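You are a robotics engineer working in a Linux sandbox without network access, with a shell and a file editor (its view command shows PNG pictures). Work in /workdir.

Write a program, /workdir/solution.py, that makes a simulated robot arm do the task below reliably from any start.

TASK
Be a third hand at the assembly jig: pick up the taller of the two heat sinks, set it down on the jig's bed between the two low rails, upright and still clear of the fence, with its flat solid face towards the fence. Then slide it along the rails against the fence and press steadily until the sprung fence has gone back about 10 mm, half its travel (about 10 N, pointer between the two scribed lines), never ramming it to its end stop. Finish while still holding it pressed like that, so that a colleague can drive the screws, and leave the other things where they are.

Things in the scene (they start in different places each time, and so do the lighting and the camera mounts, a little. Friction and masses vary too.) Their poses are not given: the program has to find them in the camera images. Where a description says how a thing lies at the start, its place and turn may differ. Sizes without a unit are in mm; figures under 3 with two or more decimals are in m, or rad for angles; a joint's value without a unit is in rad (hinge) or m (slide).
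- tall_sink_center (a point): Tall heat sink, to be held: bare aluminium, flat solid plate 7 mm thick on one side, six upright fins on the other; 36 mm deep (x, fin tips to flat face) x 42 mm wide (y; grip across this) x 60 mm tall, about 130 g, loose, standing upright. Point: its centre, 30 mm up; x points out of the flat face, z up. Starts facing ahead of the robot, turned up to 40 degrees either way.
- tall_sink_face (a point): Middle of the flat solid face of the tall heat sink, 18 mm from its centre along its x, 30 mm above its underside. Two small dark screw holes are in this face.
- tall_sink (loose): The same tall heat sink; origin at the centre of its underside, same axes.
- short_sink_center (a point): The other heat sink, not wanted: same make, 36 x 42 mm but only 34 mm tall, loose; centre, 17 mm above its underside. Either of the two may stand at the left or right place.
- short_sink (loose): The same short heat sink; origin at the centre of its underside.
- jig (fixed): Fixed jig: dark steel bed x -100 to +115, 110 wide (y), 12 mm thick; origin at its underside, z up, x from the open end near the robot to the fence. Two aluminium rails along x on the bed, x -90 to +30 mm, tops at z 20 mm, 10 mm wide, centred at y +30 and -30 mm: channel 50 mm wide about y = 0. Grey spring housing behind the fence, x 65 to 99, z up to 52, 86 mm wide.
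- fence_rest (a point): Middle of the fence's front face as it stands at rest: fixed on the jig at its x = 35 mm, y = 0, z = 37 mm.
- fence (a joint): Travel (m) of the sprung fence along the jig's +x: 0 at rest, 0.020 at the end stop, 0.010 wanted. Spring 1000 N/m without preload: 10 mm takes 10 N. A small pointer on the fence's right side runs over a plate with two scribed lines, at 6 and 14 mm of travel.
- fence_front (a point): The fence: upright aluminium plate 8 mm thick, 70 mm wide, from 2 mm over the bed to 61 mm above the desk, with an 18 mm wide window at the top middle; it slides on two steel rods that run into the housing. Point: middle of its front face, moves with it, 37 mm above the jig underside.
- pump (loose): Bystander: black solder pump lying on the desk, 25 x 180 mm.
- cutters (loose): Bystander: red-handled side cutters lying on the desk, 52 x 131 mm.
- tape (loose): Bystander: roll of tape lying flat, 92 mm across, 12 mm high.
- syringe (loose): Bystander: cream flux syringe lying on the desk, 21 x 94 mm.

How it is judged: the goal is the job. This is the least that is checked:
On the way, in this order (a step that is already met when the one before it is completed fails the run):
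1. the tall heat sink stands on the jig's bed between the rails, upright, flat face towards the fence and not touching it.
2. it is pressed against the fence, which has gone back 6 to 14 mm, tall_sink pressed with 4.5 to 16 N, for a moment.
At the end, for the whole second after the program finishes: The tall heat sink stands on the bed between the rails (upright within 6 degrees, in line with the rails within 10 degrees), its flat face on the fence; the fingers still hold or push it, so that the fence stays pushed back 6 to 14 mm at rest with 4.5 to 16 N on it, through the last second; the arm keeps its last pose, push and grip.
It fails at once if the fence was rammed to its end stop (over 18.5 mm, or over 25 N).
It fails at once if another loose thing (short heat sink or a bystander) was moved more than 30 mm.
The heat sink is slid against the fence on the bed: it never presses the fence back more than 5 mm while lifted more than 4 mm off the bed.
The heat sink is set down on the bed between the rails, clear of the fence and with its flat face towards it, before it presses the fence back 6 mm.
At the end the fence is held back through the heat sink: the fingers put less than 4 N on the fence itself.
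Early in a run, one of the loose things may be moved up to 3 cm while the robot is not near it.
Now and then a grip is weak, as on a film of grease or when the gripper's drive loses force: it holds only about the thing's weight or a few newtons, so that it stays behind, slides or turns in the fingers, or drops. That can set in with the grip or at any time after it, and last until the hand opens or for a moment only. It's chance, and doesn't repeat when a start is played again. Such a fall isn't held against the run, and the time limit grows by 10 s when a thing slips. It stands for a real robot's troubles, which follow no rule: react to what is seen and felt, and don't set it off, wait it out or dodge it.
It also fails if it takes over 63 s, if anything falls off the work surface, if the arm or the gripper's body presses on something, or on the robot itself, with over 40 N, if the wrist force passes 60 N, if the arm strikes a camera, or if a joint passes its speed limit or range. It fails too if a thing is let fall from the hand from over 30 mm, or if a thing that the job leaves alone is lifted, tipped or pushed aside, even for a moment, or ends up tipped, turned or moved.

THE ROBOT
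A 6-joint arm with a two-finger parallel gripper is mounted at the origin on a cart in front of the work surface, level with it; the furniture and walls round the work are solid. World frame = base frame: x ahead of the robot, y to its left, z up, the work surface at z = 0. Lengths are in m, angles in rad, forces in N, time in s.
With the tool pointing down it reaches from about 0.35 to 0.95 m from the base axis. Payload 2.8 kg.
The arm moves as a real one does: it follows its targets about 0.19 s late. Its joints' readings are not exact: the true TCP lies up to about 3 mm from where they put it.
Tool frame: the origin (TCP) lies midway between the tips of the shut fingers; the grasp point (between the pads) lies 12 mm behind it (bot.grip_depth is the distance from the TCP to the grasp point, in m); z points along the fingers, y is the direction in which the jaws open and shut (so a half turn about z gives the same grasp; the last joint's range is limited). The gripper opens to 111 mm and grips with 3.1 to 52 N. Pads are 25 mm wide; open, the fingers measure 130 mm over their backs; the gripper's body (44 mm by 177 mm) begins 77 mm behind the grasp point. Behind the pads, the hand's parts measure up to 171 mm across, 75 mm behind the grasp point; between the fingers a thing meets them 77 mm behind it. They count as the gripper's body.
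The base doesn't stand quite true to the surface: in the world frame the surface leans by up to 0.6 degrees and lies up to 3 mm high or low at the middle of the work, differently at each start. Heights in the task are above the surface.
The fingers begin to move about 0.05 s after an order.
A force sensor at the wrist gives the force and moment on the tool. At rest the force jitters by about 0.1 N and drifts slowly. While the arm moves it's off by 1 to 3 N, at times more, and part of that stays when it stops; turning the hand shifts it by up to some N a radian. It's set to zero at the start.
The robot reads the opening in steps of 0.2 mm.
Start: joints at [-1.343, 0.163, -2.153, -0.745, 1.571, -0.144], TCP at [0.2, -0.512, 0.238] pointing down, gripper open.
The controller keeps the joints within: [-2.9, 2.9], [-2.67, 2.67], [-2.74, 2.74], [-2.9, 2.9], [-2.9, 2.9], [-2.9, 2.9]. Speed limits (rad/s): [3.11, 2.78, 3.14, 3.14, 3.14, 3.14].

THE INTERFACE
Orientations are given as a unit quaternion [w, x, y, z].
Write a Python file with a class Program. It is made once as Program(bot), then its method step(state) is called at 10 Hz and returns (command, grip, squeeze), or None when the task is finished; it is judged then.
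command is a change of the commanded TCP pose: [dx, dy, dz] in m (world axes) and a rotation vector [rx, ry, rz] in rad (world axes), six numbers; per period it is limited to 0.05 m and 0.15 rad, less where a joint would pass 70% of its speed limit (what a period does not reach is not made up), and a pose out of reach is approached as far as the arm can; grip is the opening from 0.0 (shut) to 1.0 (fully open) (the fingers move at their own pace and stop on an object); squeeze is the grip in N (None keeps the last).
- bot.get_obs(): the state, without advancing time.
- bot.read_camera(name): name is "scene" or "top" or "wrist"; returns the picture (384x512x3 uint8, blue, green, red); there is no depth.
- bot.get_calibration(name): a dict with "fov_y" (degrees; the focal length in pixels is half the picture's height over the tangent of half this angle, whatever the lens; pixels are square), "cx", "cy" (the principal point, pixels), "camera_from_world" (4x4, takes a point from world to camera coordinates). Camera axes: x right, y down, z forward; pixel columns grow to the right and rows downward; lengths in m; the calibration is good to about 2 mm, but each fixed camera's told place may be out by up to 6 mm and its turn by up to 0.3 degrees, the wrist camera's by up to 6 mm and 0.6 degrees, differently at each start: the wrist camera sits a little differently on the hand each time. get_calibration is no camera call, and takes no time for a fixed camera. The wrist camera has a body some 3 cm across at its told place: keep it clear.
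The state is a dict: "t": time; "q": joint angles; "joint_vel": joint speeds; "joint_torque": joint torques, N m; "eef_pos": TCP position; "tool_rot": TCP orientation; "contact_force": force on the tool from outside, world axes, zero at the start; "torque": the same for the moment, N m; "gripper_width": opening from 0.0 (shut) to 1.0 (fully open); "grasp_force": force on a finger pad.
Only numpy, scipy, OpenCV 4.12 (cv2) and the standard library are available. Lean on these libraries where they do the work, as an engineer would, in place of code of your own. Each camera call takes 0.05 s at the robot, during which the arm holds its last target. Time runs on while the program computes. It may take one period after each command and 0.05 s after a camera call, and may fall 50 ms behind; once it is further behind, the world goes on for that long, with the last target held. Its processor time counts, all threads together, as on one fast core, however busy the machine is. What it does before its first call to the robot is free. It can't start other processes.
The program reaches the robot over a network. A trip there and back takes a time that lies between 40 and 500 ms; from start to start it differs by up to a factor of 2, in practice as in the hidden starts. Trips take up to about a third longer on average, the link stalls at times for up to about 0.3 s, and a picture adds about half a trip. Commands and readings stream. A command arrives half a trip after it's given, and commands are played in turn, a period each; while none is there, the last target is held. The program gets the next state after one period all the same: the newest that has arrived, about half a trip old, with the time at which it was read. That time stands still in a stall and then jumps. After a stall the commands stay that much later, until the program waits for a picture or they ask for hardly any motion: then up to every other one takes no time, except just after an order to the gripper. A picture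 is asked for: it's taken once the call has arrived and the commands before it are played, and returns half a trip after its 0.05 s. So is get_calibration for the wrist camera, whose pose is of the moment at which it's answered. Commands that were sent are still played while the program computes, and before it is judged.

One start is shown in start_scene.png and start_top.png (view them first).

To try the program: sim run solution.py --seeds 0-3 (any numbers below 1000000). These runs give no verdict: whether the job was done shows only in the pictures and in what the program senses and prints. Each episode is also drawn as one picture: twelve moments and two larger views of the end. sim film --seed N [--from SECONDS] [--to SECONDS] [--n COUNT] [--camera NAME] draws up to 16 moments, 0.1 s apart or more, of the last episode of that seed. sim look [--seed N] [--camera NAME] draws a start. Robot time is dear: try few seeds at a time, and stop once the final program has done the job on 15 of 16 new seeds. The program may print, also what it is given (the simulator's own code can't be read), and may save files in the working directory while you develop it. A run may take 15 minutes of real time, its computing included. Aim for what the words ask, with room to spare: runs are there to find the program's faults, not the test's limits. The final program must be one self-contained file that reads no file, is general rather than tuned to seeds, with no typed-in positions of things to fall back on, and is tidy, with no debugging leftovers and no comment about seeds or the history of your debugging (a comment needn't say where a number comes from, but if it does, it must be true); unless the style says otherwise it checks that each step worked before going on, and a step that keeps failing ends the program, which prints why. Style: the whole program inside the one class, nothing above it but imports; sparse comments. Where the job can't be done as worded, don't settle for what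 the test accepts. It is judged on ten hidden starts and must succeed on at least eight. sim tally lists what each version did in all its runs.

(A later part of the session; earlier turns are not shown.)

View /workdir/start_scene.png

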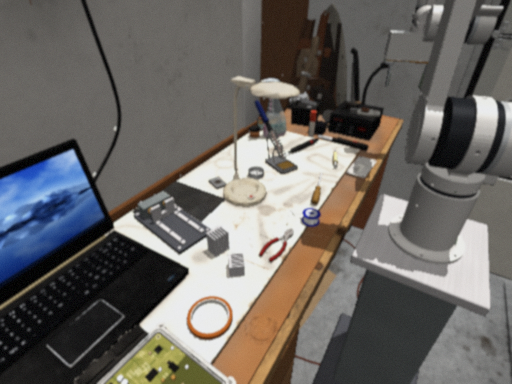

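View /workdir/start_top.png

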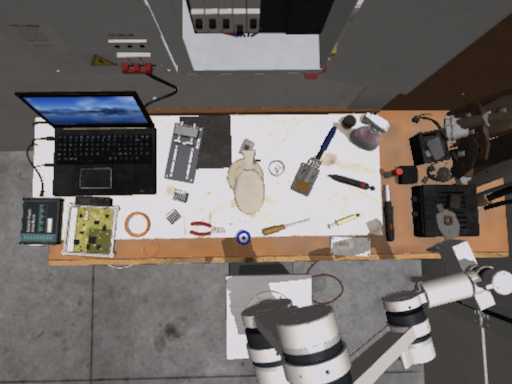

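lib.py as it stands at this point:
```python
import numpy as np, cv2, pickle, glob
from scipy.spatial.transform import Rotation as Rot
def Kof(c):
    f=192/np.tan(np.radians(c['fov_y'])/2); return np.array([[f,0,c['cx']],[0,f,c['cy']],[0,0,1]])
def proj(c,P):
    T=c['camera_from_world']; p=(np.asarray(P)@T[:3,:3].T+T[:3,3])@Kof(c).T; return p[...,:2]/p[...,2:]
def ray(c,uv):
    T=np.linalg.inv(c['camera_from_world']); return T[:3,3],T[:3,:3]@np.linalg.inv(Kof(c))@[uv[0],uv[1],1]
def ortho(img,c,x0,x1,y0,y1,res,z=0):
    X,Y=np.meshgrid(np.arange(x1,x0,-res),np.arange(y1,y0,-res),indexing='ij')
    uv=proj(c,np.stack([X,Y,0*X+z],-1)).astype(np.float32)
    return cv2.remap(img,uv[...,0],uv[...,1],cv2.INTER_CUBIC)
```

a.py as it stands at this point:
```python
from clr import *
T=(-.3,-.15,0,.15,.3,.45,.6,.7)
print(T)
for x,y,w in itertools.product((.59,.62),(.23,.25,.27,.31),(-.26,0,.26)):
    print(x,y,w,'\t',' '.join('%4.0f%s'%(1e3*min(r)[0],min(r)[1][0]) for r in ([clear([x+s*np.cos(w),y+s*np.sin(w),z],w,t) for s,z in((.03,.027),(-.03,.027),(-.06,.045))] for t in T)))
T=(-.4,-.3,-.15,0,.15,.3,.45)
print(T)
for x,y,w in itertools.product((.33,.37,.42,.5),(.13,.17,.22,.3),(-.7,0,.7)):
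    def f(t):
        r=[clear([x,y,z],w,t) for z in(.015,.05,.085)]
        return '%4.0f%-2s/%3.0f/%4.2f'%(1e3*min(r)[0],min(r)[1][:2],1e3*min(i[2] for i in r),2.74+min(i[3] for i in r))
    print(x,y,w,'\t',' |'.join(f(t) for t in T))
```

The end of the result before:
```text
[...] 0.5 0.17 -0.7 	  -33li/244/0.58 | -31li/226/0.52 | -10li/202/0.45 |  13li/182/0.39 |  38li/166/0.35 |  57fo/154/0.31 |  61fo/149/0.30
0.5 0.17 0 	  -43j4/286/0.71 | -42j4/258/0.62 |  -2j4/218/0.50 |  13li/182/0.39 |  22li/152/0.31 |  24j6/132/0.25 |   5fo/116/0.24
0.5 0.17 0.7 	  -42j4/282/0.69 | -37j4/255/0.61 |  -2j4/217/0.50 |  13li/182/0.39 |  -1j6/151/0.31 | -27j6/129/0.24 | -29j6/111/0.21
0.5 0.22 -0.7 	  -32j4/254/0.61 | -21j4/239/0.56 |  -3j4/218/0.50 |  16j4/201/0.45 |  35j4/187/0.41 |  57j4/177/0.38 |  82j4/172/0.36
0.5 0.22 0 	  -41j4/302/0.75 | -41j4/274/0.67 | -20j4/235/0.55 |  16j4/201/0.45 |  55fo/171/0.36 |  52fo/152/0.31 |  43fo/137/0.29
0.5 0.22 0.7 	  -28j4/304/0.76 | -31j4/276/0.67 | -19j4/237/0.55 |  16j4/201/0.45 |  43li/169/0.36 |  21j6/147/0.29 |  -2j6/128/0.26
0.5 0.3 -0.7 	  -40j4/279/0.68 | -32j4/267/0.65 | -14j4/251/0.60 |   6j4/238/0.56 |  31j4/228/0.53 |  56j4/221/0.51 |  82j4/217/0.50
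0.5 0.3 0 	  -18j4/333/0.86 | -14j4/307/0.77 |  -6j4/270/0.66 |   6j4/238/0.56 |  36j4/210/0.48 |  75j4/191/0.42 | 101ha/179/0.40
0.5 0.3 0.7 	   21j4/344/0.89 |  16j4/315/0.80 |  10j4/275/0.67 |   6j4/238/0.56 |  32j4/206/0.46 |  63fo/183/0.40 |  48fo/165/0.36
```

```bash
cd /workdir; cat > a.py <<'E'
from lib import *
out=[]
Ds=[pickle.load(open(f,'rb')) for f in sorted(glob.glob('d/p1_*.pkl'))]
for D,i in((Ds[0],1),(Ds[0],4),(Ds[1],4),(Ds[1],3)):
    n,im,c,st=[s for s in D['shots'] if s[0]=='wrist'][i]
    R=Rot.from_quat(st['tool_rot'],scalar_first=True).as_matrix()
    k=3.6;im=cv2.resize(np.clip(255*(im[234:]/255.)**.7,0,255).astype(np.uint8)[:132],None,fx=k,fy=k,interpolation=cv2.INTER_CUBIC)
    for s in(1,-1):
        P=np.array([[.0125,s*.0555,0],[-.0125,s*.0555,0],[-.0125,s*.0555,-.04],[.0125,s*.0555,-.04]])@R.T+st['eef_pos']
        cv2.polylines(im,[((proj(c,P)-[0,234]+.5)*k).astype(np.int32)],1,(0,0,255))
    out.append(im)
cv2.imwrite('pics/o.png',np.vstack(out))
E
python3 a.py
```

View /workdir/pics/o.png

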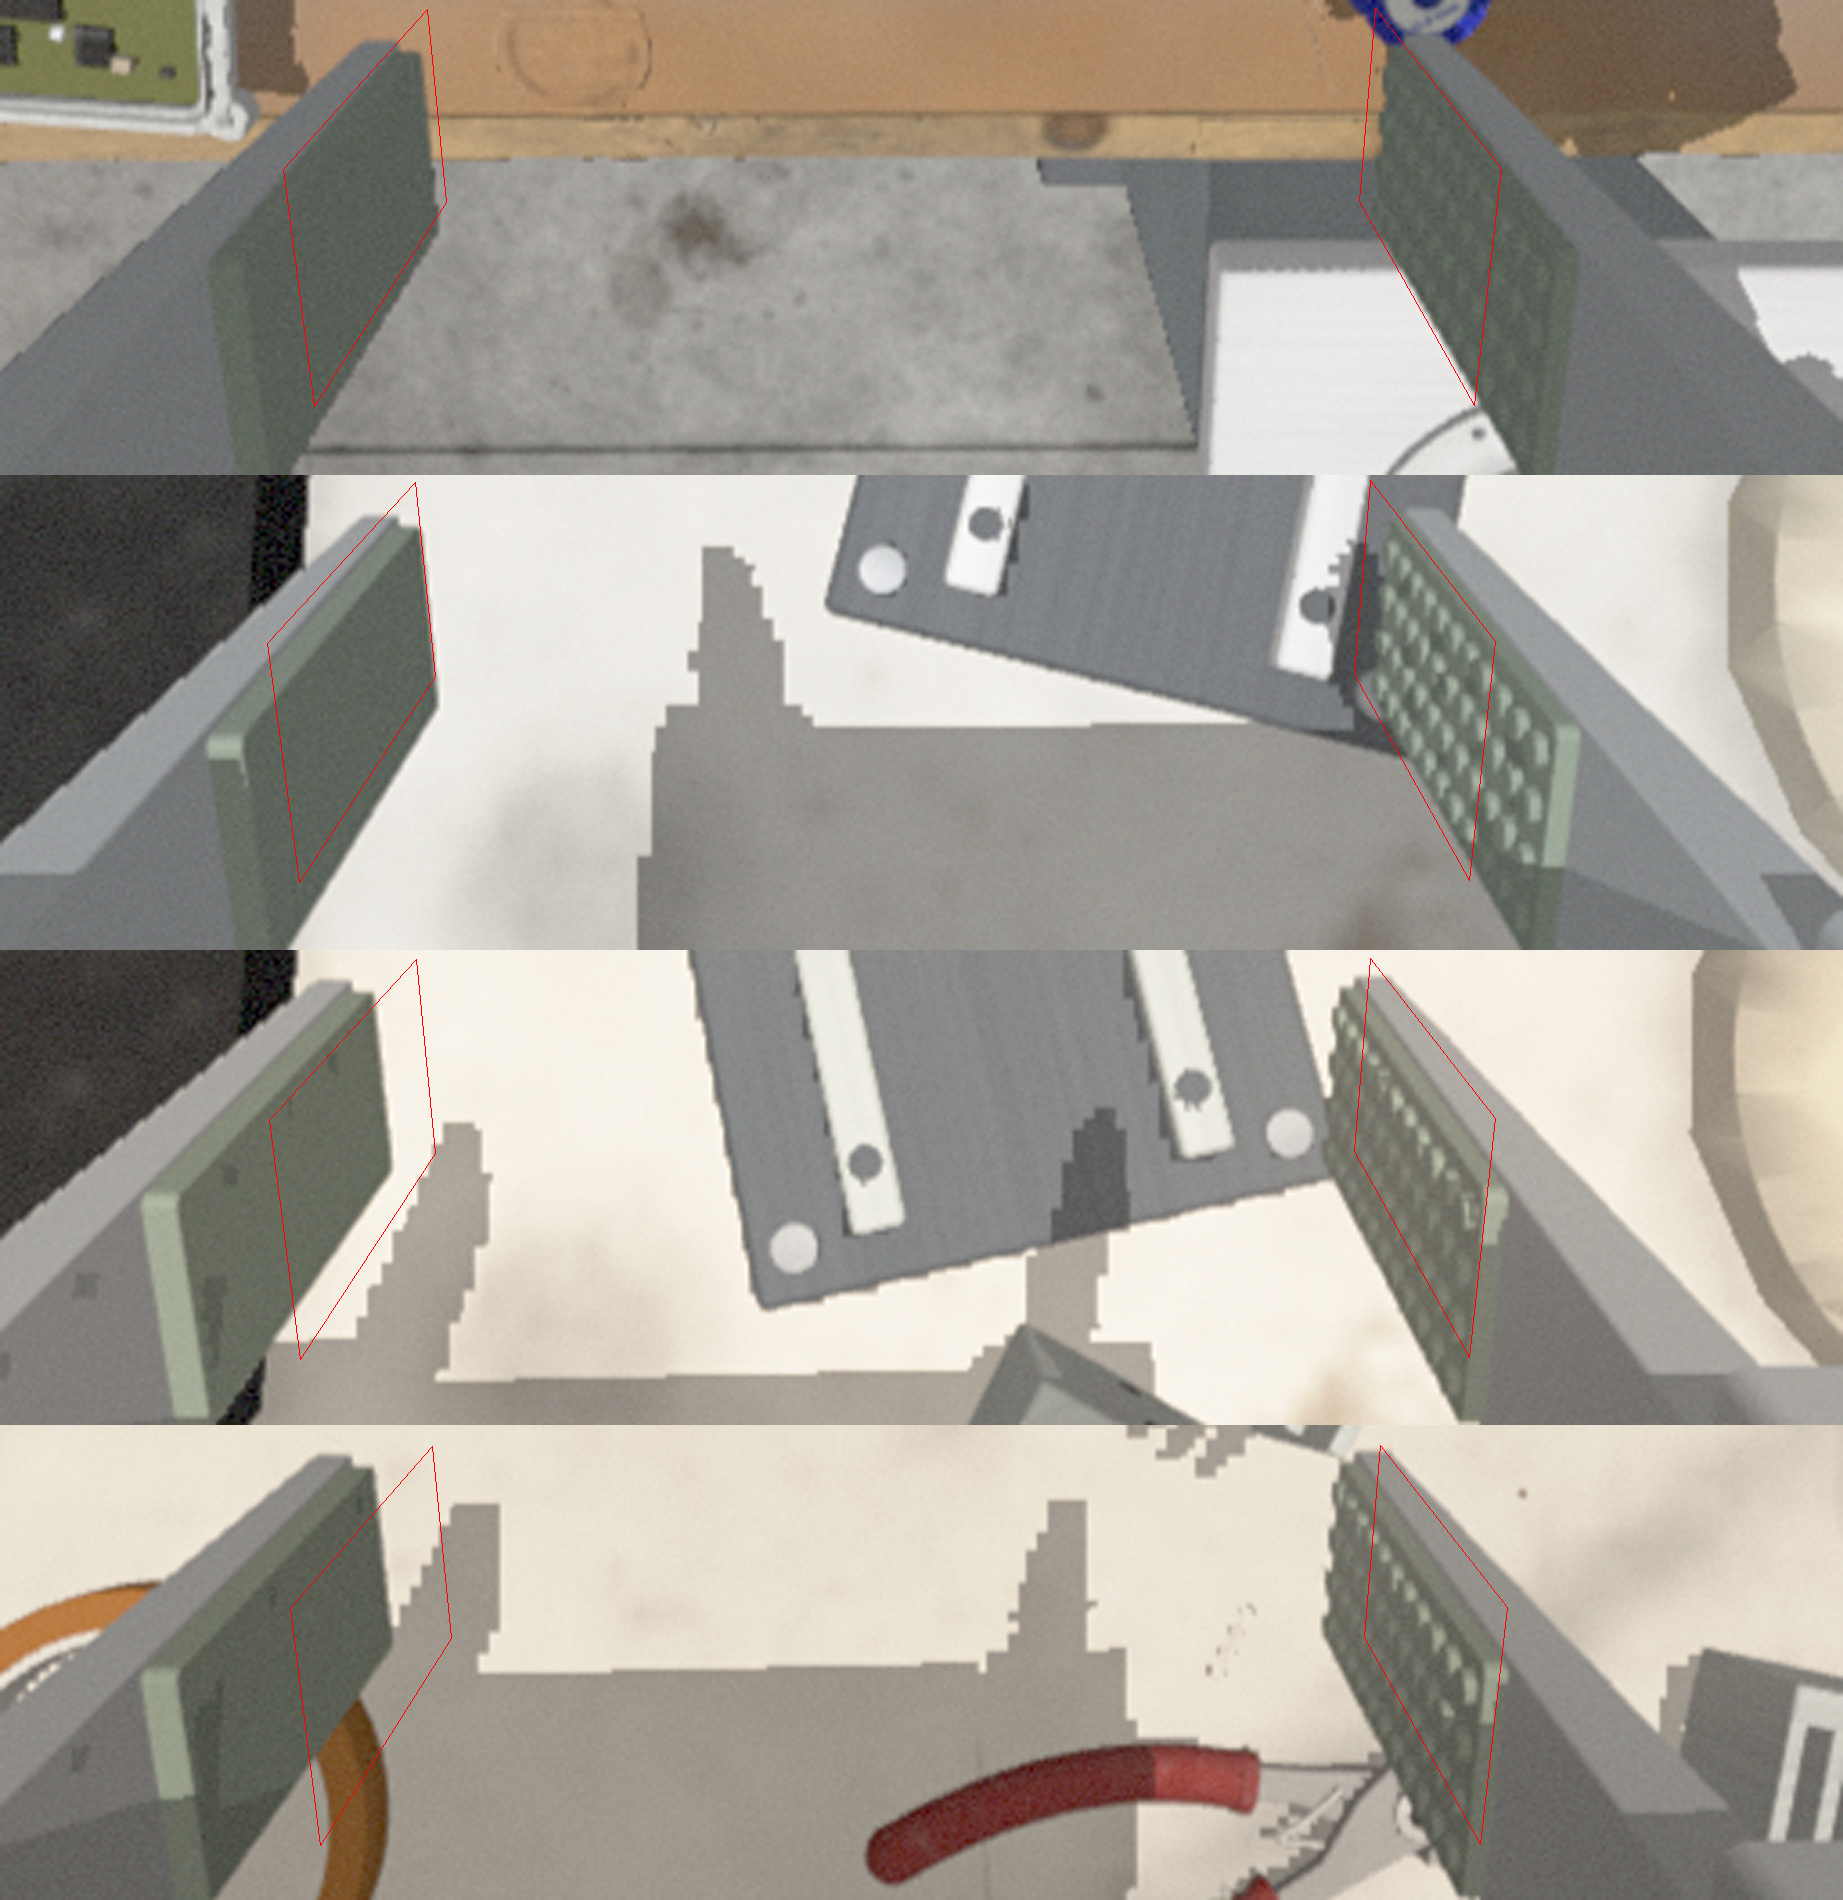

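```bash
cd /workdir; cat > vis.py <<'E'
import cv2
import numpy as np
from scipy.optimize import least_squares
from scipy.spatial.transform import Rotation


class Vision:
    TALL, SHORT, BED = 0.060, 0.034, 0.012

    @staticmethod
    def frame(position, rotvec=(0, 0, 0)):
        pose = np.eye(4)
        pose[:3, :3] = cv2.Rodrigues(np.array(rotvec, float))[0]
        pose[:3, 3] = position
        return pose

    @staticmethod
    def apply(pose, points):
        return np.asarray(points) @ pose[:3, :3].T + pose[:3, 3]

    @staticmethod
    def heading(pose):
        return np.arctan2(pose[1, 0], pose[0, 0])

    @staticmethod
    def make_view(picture, calibration, camera_from_world):
        focal = picture.shape[0] / 2 / np.tan(np.radians(calibration["fov_y"]) / 2)
        grey = cv2.cvtColor(picture, cv2.COLOR_BGR2GRAY).astype(np.float32)
        return {"grey": 100 * grey / np.percentile(grey, 95), "focal": focal, "camera": camera_from_world,
                "centre": np.array([calibration["cx"], calibration["cy"]])}

    def project(self, view, points, pose=np.eye(4)):
        local = self.apply(view["camera"] @ pose, points)
        return local[..., :2] / local[..., 2:] * view["focal"] + view["centre"]

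    @staticmethod
    def sample(image, pixels):
        return cv2.remap(image, pixels.astype(np.float32), None, cv2.INTER_LINEAR, borderValue=np.nan)

    @staticmethod
    def edge_points(corners_mm, bright_inside, step=2.0):
        """Rows of point, tangent and polarity along a polyline that runs anticlockwise seen from above."""
        rows = []
        corners = np.array(corners_mm, float)
        for a, b in zip(corners[:-1], corners[1:]):
            length = np.linalg.norm(b - a)
            count = max(1, int(length / step))
            for share in (np.arange(count) + 0.5) / count:
                rows.append([*(a + share * (b - a)) / 1000, *(b - a) / length, bright_inside])
        return np.array(rows)

    def rectangle(self, x0, x1, y0, y1, z, step=2.0):
        return self.edge_points([(x0, y0, z), (x1, y0, z), (x1, y1, z), (x0, y1, z), (x0, y0, z)], 1, step)

    @staticmethod
    def comb():
        corners = [(18, -21), (18, 21)]
        for y in np.linspace(21, -18, 6):
            corners += [(11, y), (-18, y), (-18, y - 3), (11, y - 3)]
        return corners + [corners[0]]

    def sink_edges(self):
        """Outline of a heat sink's top, about the middle of that top."""
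        return self.edge_points([(x, y, 0) for x, y in self.comb()], 1, 1.5)

    def jig_edges(self):
        rails = [self.rectangle(-90, 30, y - 5, y + 5, 20, 2.5) for y in (-30, 30)]
        bed = self.edge_points([(30, 55, 12), (-100, 55, 12), (-100, -55, 12), (30, -55, 12)], -1, 5)
        return np.vstack(rails + [self.fence_edges()])

    def fence_edges(self):
        return np.vstack([self.rectangle(35, 43, y, y + 26, 61) for y in (-35, 9)])

    def finger_edges(self):
        lines = []
        for side in (1, -1):
            pad, back = side * 55.5, side * 65
            lines.append(self.edge_points([(12.5, pad, 0), (-12.5, pad, 0), (-12.5, pad, -40)], 0, 1))
        return np.vstack(lines)

    def edge_strength(self, view, edges, pose, offsets):
        """Brightness step across each model edge point, at pixel offsets along its normal."""
        pixels = self.project(view, edges[:, :3], pose)
        along = self.project(view, edges[:, :3] + 0.001 * edges[:, 3:6], pose) - pixels
        along /= np.linalg.norm(along, axis=1, keepdims=True)
        normals = np.c_[along[:, 1], -along[:, 0]]
        places = pixels[:, None] + offsets[None, :, None] * normals[:, None]
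        rise = sum(self.sample(view["grey"], places + 0.7 * normals[:, None] + shift * along[:, None])
                   - self.sample(view["grey"], places - 0.7 * normals[:, None] + shift * along[:, None])
                   for shift in (-1, 0, 1)) / 3
        polarity = edges[:, 6:]
        strength = np.where(polarity == 0, abs(rise), np.maximum(polarity * rise, 0))
        return pixels, normals, np.nan_to_num(strength)

    def fit(self, view, edges, start, spread, reaches=(4, 2, 1.5)):
        """Pose that puts the model edges on the picture's, and the share of them that were found."""
        change = np.zeros(6)
        spread = np.array(spread)

        def moved(x):
            return start @ self.frame(x[:3] * spread[:3], x[3:] * spread[3:])

        for reach in reaches:
            offsets = np.arange(-reach, reach + 0.01, 0.25)
            pixels, normals, strength = self.edge_strength(view, edges, moved(change), offsets)
            best = np.argmax(strength * (1 - 0.5 * (offsets / reach) ** 2), axis=1)
            peak = strength[np.arange(len(best)), best]
            targets = pixels + offsets[best, None] * normals
            weight = np.clip((peak - 2) / 10, 0, 1)

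            def misses(x):
                return np.sum((self.project(view, edges[:, :3], moved(x)) - targets) * normals, axis=1)

            def residuals(x):
                return np.r_[weight * np.arcsinh(2 * misses(x) / reach * 2) , x]

            change = least_squares(residuals, change, method="lm", ftol=1e-4, max_nfev=60).x
        self.dbg=(targets,weight,misses(change))
        return moved(change), np.mean((peak > 4) & (abs(misses(change)) < 0.8))
E
cat > t1.py <<'E'
from lib import *
from vis import Vision
import time
np.set_printoptions(precision=2,suppress=True,linewidth=150)
V=Vision()
def Tof(st): return V.frame(st['eef_pos'],Rot.from_quat(st['tool_rot'],scalar_first=True).as_rotvec())
def draw(im,view,edges,pose,k=3,box=None):
    im=cv2.resize(im,None,fx=k,fy=k,interpolation=cv2.INTER_CUBIC)
    for p in V.project(view,edges[:,:3],pose): cv2.circle(im,tuple(((p+.5)*k).astype(int)),1,(0,0,255),-1)
    return im
if __name__=='__main__':
  out=[]
  for f in sorted(glob.glob('d/s_*.pkl')):
    D=pickle.load(open(f,'rb'));im,c=D['wrist'];M=c['camera_from_world']@Tof(D['obs'])
    view=V.make_view(im,c,np.eye(4));E=V.finger_edges();E[:,:3]=V.apply(M,E[:,:3]);E[:,3:6]=E[:,3:6]@M[:3,:3].T
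    t=time.time()
    g=np.arange(-.009,.0091,.001)
    best=max((V.frame([x,y,0]) for x in g for y in g),key=lambda T:np.minimum(V.edge_strength(view,E,T,np.arange(-2,2.1))[2].max(1),15).mean())
    T,s=V.fit(view,E,best,[.004]*3+[.005]*3,(6,3,2))
    print(T[:3,3]*1e3,np.degrees(Rot.from_matrix(T[:3,:3]).as_rotvec()),s,time.time()-t)
    out.append(draw(im,view,E,T,2)[460:])
  cv2.imwrite('pics/o.png',np.vstack([np.hstack(out[i:i+2]) for i in range(0,8,2)]))
E
python3 t1.py
```

View /workdir/pics/o.png

```text
[-0.88  2.07 -0.84] [-0.14  0.42  0.1 ] 0.8692307692307693 0.2860896587371826
[-4.14  1.08 -3.1 ] [ 0.02 -0.18 -0.21] 0.9538461538461539 0.23691821098327637
[ 2.88  0.87 -0.29] [ 0.33 -0.54  0.06] 0.6384615384615384 0.24948573112487793
[ 2.95  1.09 -1.13] [-0.16 -0.31  0.41] 0.7461538461538462 0.31561756134033203
[ 0.6  -6.3  -1.43] [-0.01  0.12  0.12] 0.9307692307692308 0.30327677726745605
[ 5.42  0.07 -0.31] [ 0.09 -0.45  1.21] 0.6538461538461539 0.30559492111206055
[-0.89 -4.18  1.37] [-0.13  0.07 -0.4 ] 0.8769230769230769 0.3089892864227295
[-2.57 -1.17 -4.19] [-0.1   0.12 -0.28] 0.9230769230769231 0.31565332412719727
```

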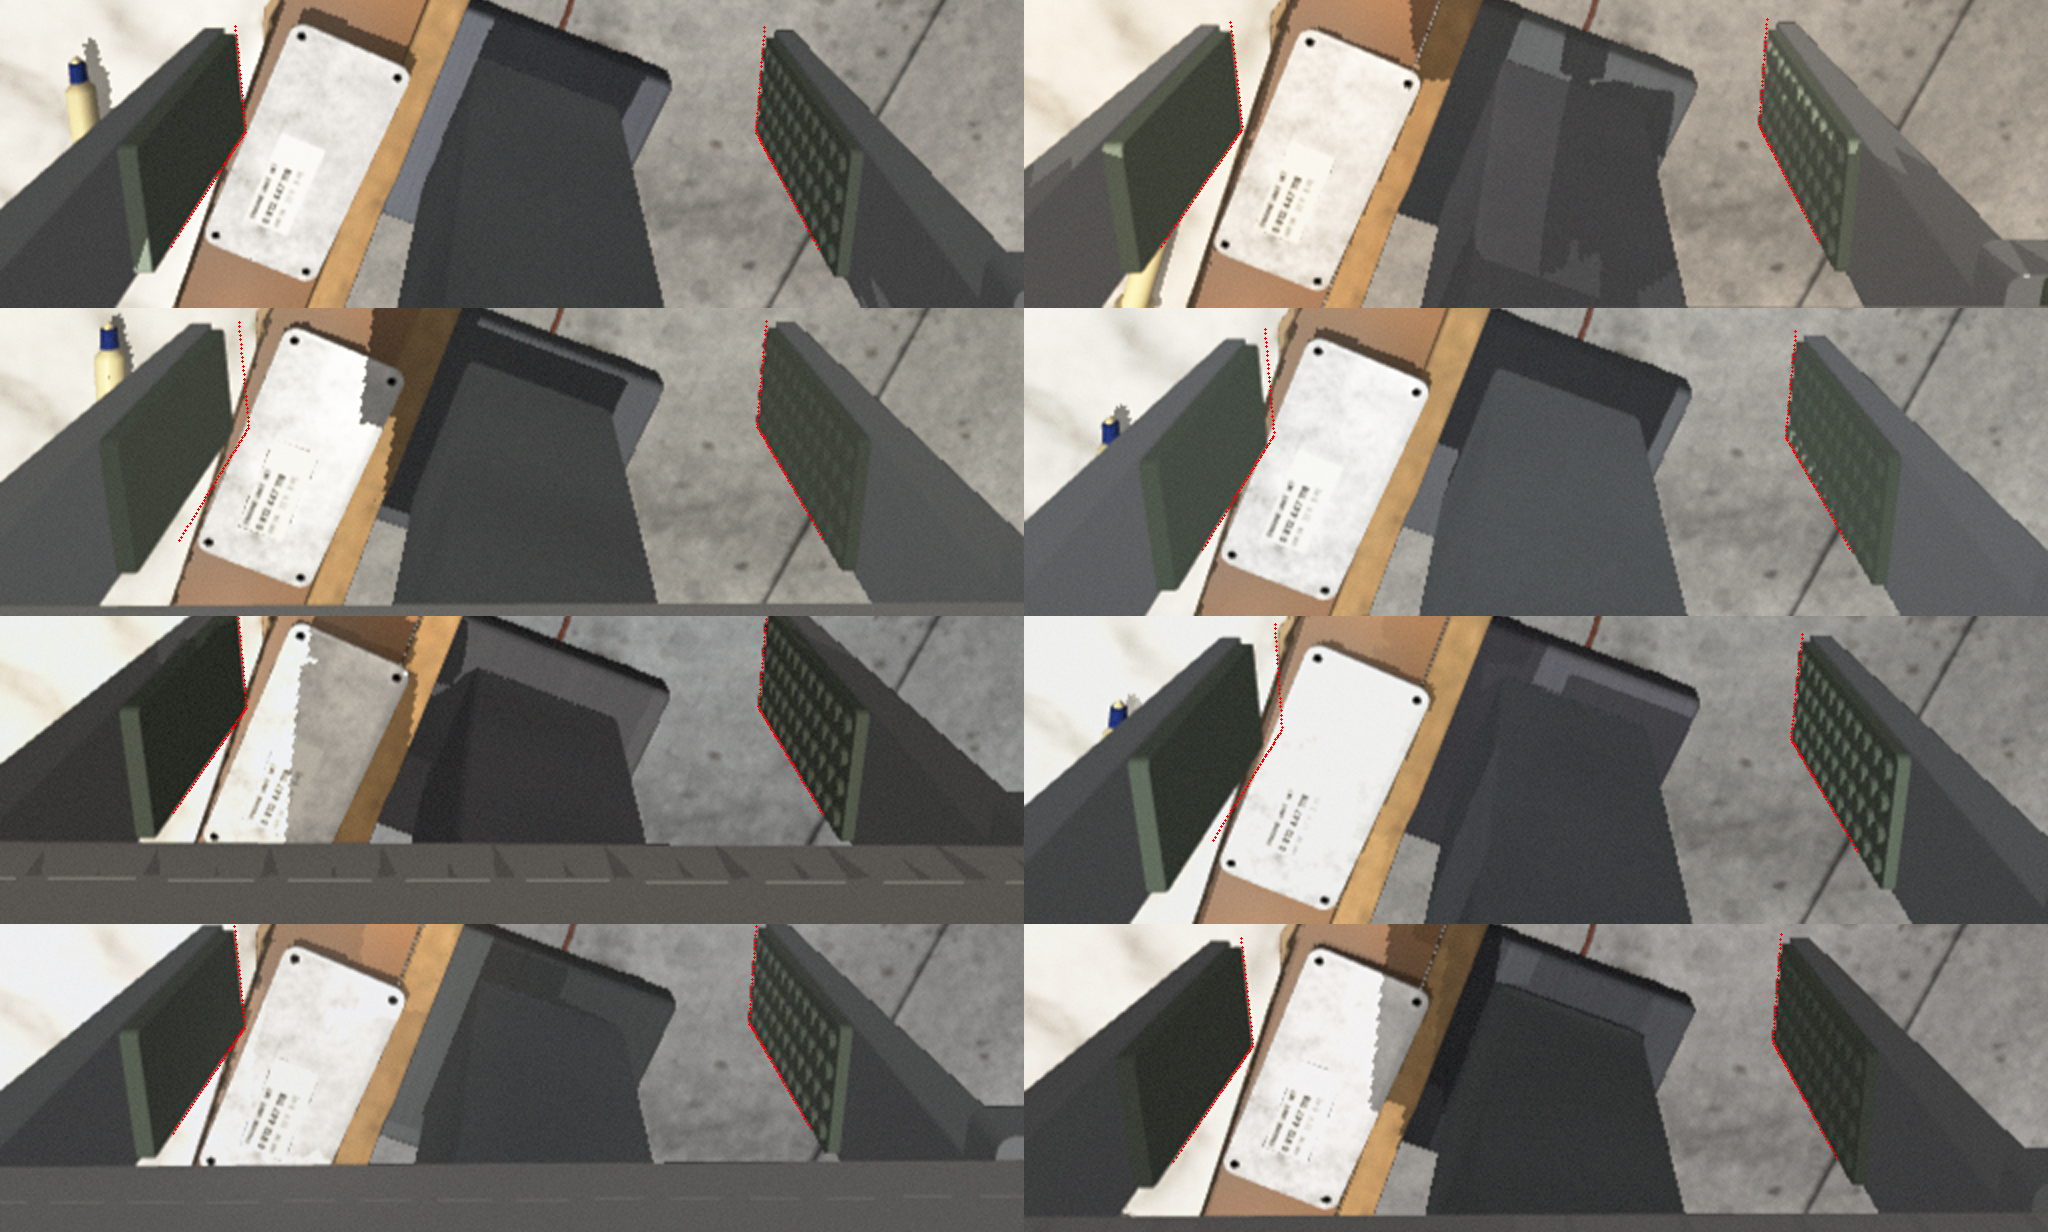

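```bash
cd /workdir; cat > t2.py <<'E'
from t1 import *
fs=sorted(glob.glob('d/s_*.pkl'))
def edges(p):
    hw,tip,y0,y1,hx,py,t2=p;L=[]
    for s in(1,-1):
        for c in([(hw-1,s*py,tip),(-hw,s*py,tip),(-hw,s*py,-40)],[(hx,s*y1,-60),(hx,s*y0,-5)],[(hx,s*63.5,t2),(hx,s*59.5,t2)]):
            e=V.edge_points(c,s*POL,1); L.append(e)
    return np.vstack(L)
POL=1
p=np.array([11.7,0,65,70,12.5,55.5,0])
out=[]
data=[]
for f in fs:
    D=pickle.load(open(f,'rb'));im,c=D['wrist'];M=c['camera_from_world']@Tof(D['obs'])
    data.append((im,V.make_view(im,c,np.eye(4)),M))
def toc(E,M):
    E=E.copy();E[:,:3]=V.apply(M,E[:,:3]);E[:,3:6]=E[:,3:6]@M[:3,:3].T;return E
for i in (0,1,4,6,7):
    im,view,M=data[i];E=toc(V.finger_edges(),M)
    g=np.arange(-.009,.0091,.001)
    best=max((V.frame([x,y,0]) for x in g for y in g),key=lambda T:np.minimum(V.edge_strength(view,E,T,np.arange(-2,2.1))[2].max(1),15).mean())
    T,s=V.fit(view,E,best,[.004]*3+[.005]*3,(6,3,2))
    Y,Z=np.meshgrid(np.arange(45,85,.1),np.arange(5,-75,-.1))
    v=dict(view,camera=T@M)
    row=[cv2.remap(im,V.project(v,np.stack([0*Y+12.5,s*Y,Z],-1)/1e3).astype(np.float32),None,cv2.INTER_CUBIC) for s in(1,-1)]
    for r in row:
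        r[:]=255*(r/255.)**.6
        for y in range(50,85,5):r[:,(y-45)*10]=(0,0,255)
        for z in range(0,70,10):r[(5+z)*10]=(0,0,255)
    out+=row
cv2.imwrite('pics/o.png',np.hstack(out[:5]))
E
python3 t2.py
```

View /workdir/pics/o.png

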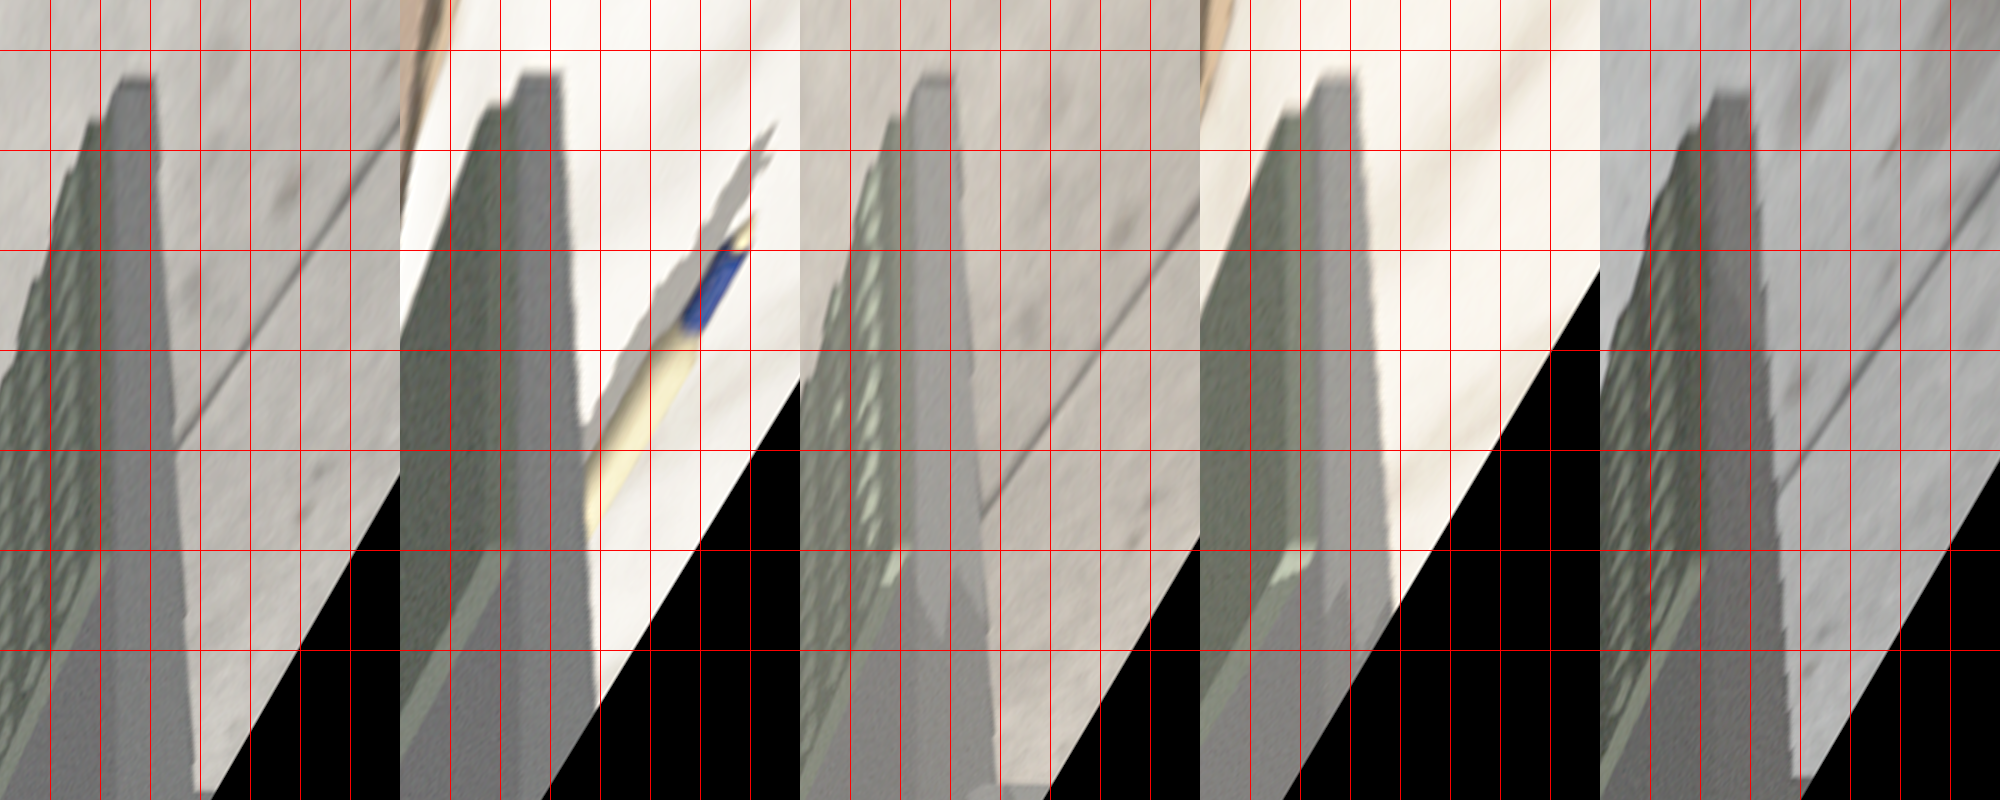

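```bash
cd /workdir; for s in $(seq 10 25); do sim look --seed $s --camera wrist; done | tail -1; cat > t2.py <<'E'
from t1 import *
from scipy.optimize import least_squares
fs=sorted(glob.glob('d/s_*.pkl'))
def edges(p):
    hw,tip,y0,y1,pr=p;L=[]
    for s in(1,-1):
        py=55.5+(pr if s>0 else 0)
        for (a,b),n in zip((((9,s*py,tip),(-10,s*py,tip)),((-hw,s*py,-3),(-hw,s*py,-42)),((12.5,s*y1,-55),(12.5,s*y0,-3)),((12.5,s*61.5,0),(12.5,s*58.5,0))),(20,30,40,8)):
            L.append(V.edge_points([a,b],-s,np.linalg.norm(np.subtract(a,b))/(n+.5)))
    return np.vstack(L)
p=np.array([11.5,-1,62,65,0]);data=[]
for f in fs:
    D=pickle.load(open(f,'rb'));im,c=D['wrist'];M=c['camera_from_world']@Tof(D['obs'])
    data.append((im,V.make_view(im,c,np.eye(4))))
for k in range(53,69):
    im=cv2.imread(f'pics/look_{k}.png');data.append((im,V.make_view(im,c,np.eye(4))))
def toc(E):
    E=E.copy();E[:,:3]=V.apply(M,E[:,:3]);E[:,3:6]=E[:,3:6]@M[:3,:3].T;return E
g=np.arange(-.008,.0081,.002)
E=toc(edges(p))
Ts=[max((V.frame([x,y,z]) for x in g for y in g for z in (-.004,0,.004)),key=lambda T:np.minimum(V.edge_strength(view,E[::3],T,np.arange(-4,4.1))[2].max(1),15).mean()) for im,view in data]
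for it in range(5):
    E=toc(edges(p));obs=[]
    for i,(im,view) in enumerate(data):
        T,s=V.fit(view,E,Ts[i],[.004]*3+[.004]*3,(6,3,2) if it<2 else (2,));Ts[i]=T
        obs.append((V.dbg[0],V.dbg[1],V.edge_strength(view,E,T,np.zeros(1))[1],s))
    def res(x):
        E=toc(edges(x[:5]));r=[]
        for (tg,w,n,s),y in zip(obs,x[5:].reshape(-1,6)):
            r+=[w*np.arcsinh(2*np.sum((V.project(view,E[:,:3],V.frame(y[:3],y[3:]))-tg)*n,1)),y/.003]
        return np.concatenate(r)
    x=least_squares(res,np.r_[p,np.concatenate([np.r_[T[:3,3],Rot.from_matrix(T[:3,:3]).as_rotvec()] for T in Ts])],x_scale='jac',max_nfev=10).x
    p=x[:5];Y=x[5:].reshape(-1,6);Ts=[V.frame(y[:3],y[3:]) for y in Y];print(p,Y.mean(0)*1e3,Y.std(0)*1e3)
for y,o in zip(Y,obs):print(y*1e3,'%.2f %.2f'%(o[3],np.linalg.norm(y[:3])*1e3))
cv2.imwrite('pics/o.png',np.vstack([np.hstack([draw(data[j][0],view,toc(edges(p)),Ts[j],2)[440:] for j in(i,i+1)]) for i in range(0,8,2)]))
E
python3 t2.py
```

View /workdir/pics/o.png

```text
picture: /workdir/pics/look_68.png
[11.09 -1.47 62.8  65.89  0.69] [-1.47  0.57 -0.83 -0.9   0.04  0.2 ] [2.18 2.57 2.62 3.17 3.29 3.91]
[11.01 -1.54 62.94 66.04  0.79] [-1.5   0.63 -0.54 -0.9  -0.1  -0.1 ] [2.17 2.58 2.61 3.28 3.48 3.9 ]
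[10.97 -1.62 62.99 66.09  0.81] [-1.51  0.66 -0.42 -0.81 -0.19 -0.18] [2.19 2.58 2.62 3.15 3.44 3.98]
[10.99 -1.58 62.98 66.07  0.81] [-1.51  0.66 -0.46 -0.79 -0.18 -0.16] [2.19 2.57 2.62 3.13 3.44 3.95]
[10.97 -1.62 63.   66.09  0.81] [-1.51  0.67 -0.42 -0.8  -0.19 -0.19] [2.18 2.57 2.61 3.22 3.39 3.98]
[-0.91  3.88  2.37  0.1   5.37  3.3 ] 0.96 4.64
[-4.96  2.1   0.27 -1.48 -1.53 -4.3 ] 0.98 5.40
[-0.63 -0.11 -2.11 -1.99 -1.99 -2.47] 0.96 2.21
[ 1.56  3.07 -0.29 -2.31 -5.53 -5.16] 0.94 3.46
[ 0.82 -4.78  1.61  0.85 -0.46  5.38] 0.94 5.11
[ 1.09  0.67 -3.65 -3.85 -1.86 -2.89] 0.96 3.87
[-0.81 -2.87  4.6  -2.67 -1.13 -4.73] 0.96 5.48
[-3.05 -0.14 -0.87 -3.97  2.4  -4.3 ] 1.00 3.18
[-4.53  2.48  4.14  0.63 -2.9  -4.56] 0.96 6.62
[-0.09  3.63  3.85 -1.72  6.51  3.28] 0.91 5.30
[-0.69 -1.19 -3.77 -1.15 -4.35  1.66] 0.96 4.01
[ 1.5   1.14 -1.95  3.92  4.16  1.88] 0.91 2.72
[ 0.84  2.75  0.21  1.45 -2.76 -0.55] 0.91 2.89
[-5.74 -1.27 -3.41 -8.94 -3.67  1.11] 0.95 6.80
[-2.23  3.39 -1.7  -2.31  2.22  2.26] 0.97 4.40
[-2.15 -2.54 -4.29  0.05  2.95  6.92] 0.98 5.43
[ 0.44  4.08 -2.65 -1.16 -1.66  5.52] 0.97 4.89
[-3.88  1.94  0.73  5.28 -0.58  5.6 ] 0.98 4.40
[-0.67 -0.49 -1.85 -4.79 -1.31 -3.1 ] 0.75 2.02
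[-1.2  -1.47 -1.67  0.88  3.85  1.26] 0.94 2.53
[-0.7   1.81  2.72  3.13  2.75 -4.49] 0.97 3.34
[-0.87  1.72 -3.78 -5.08  3.52  3.16] 0.96 4.24
[-5.21 -4.69  1.    3.31 -3.1  -3.95] 0.99 7.08
[-4.11  2.87  0.45  2.66 -5.42 -5.35] 0.98 5.04
```

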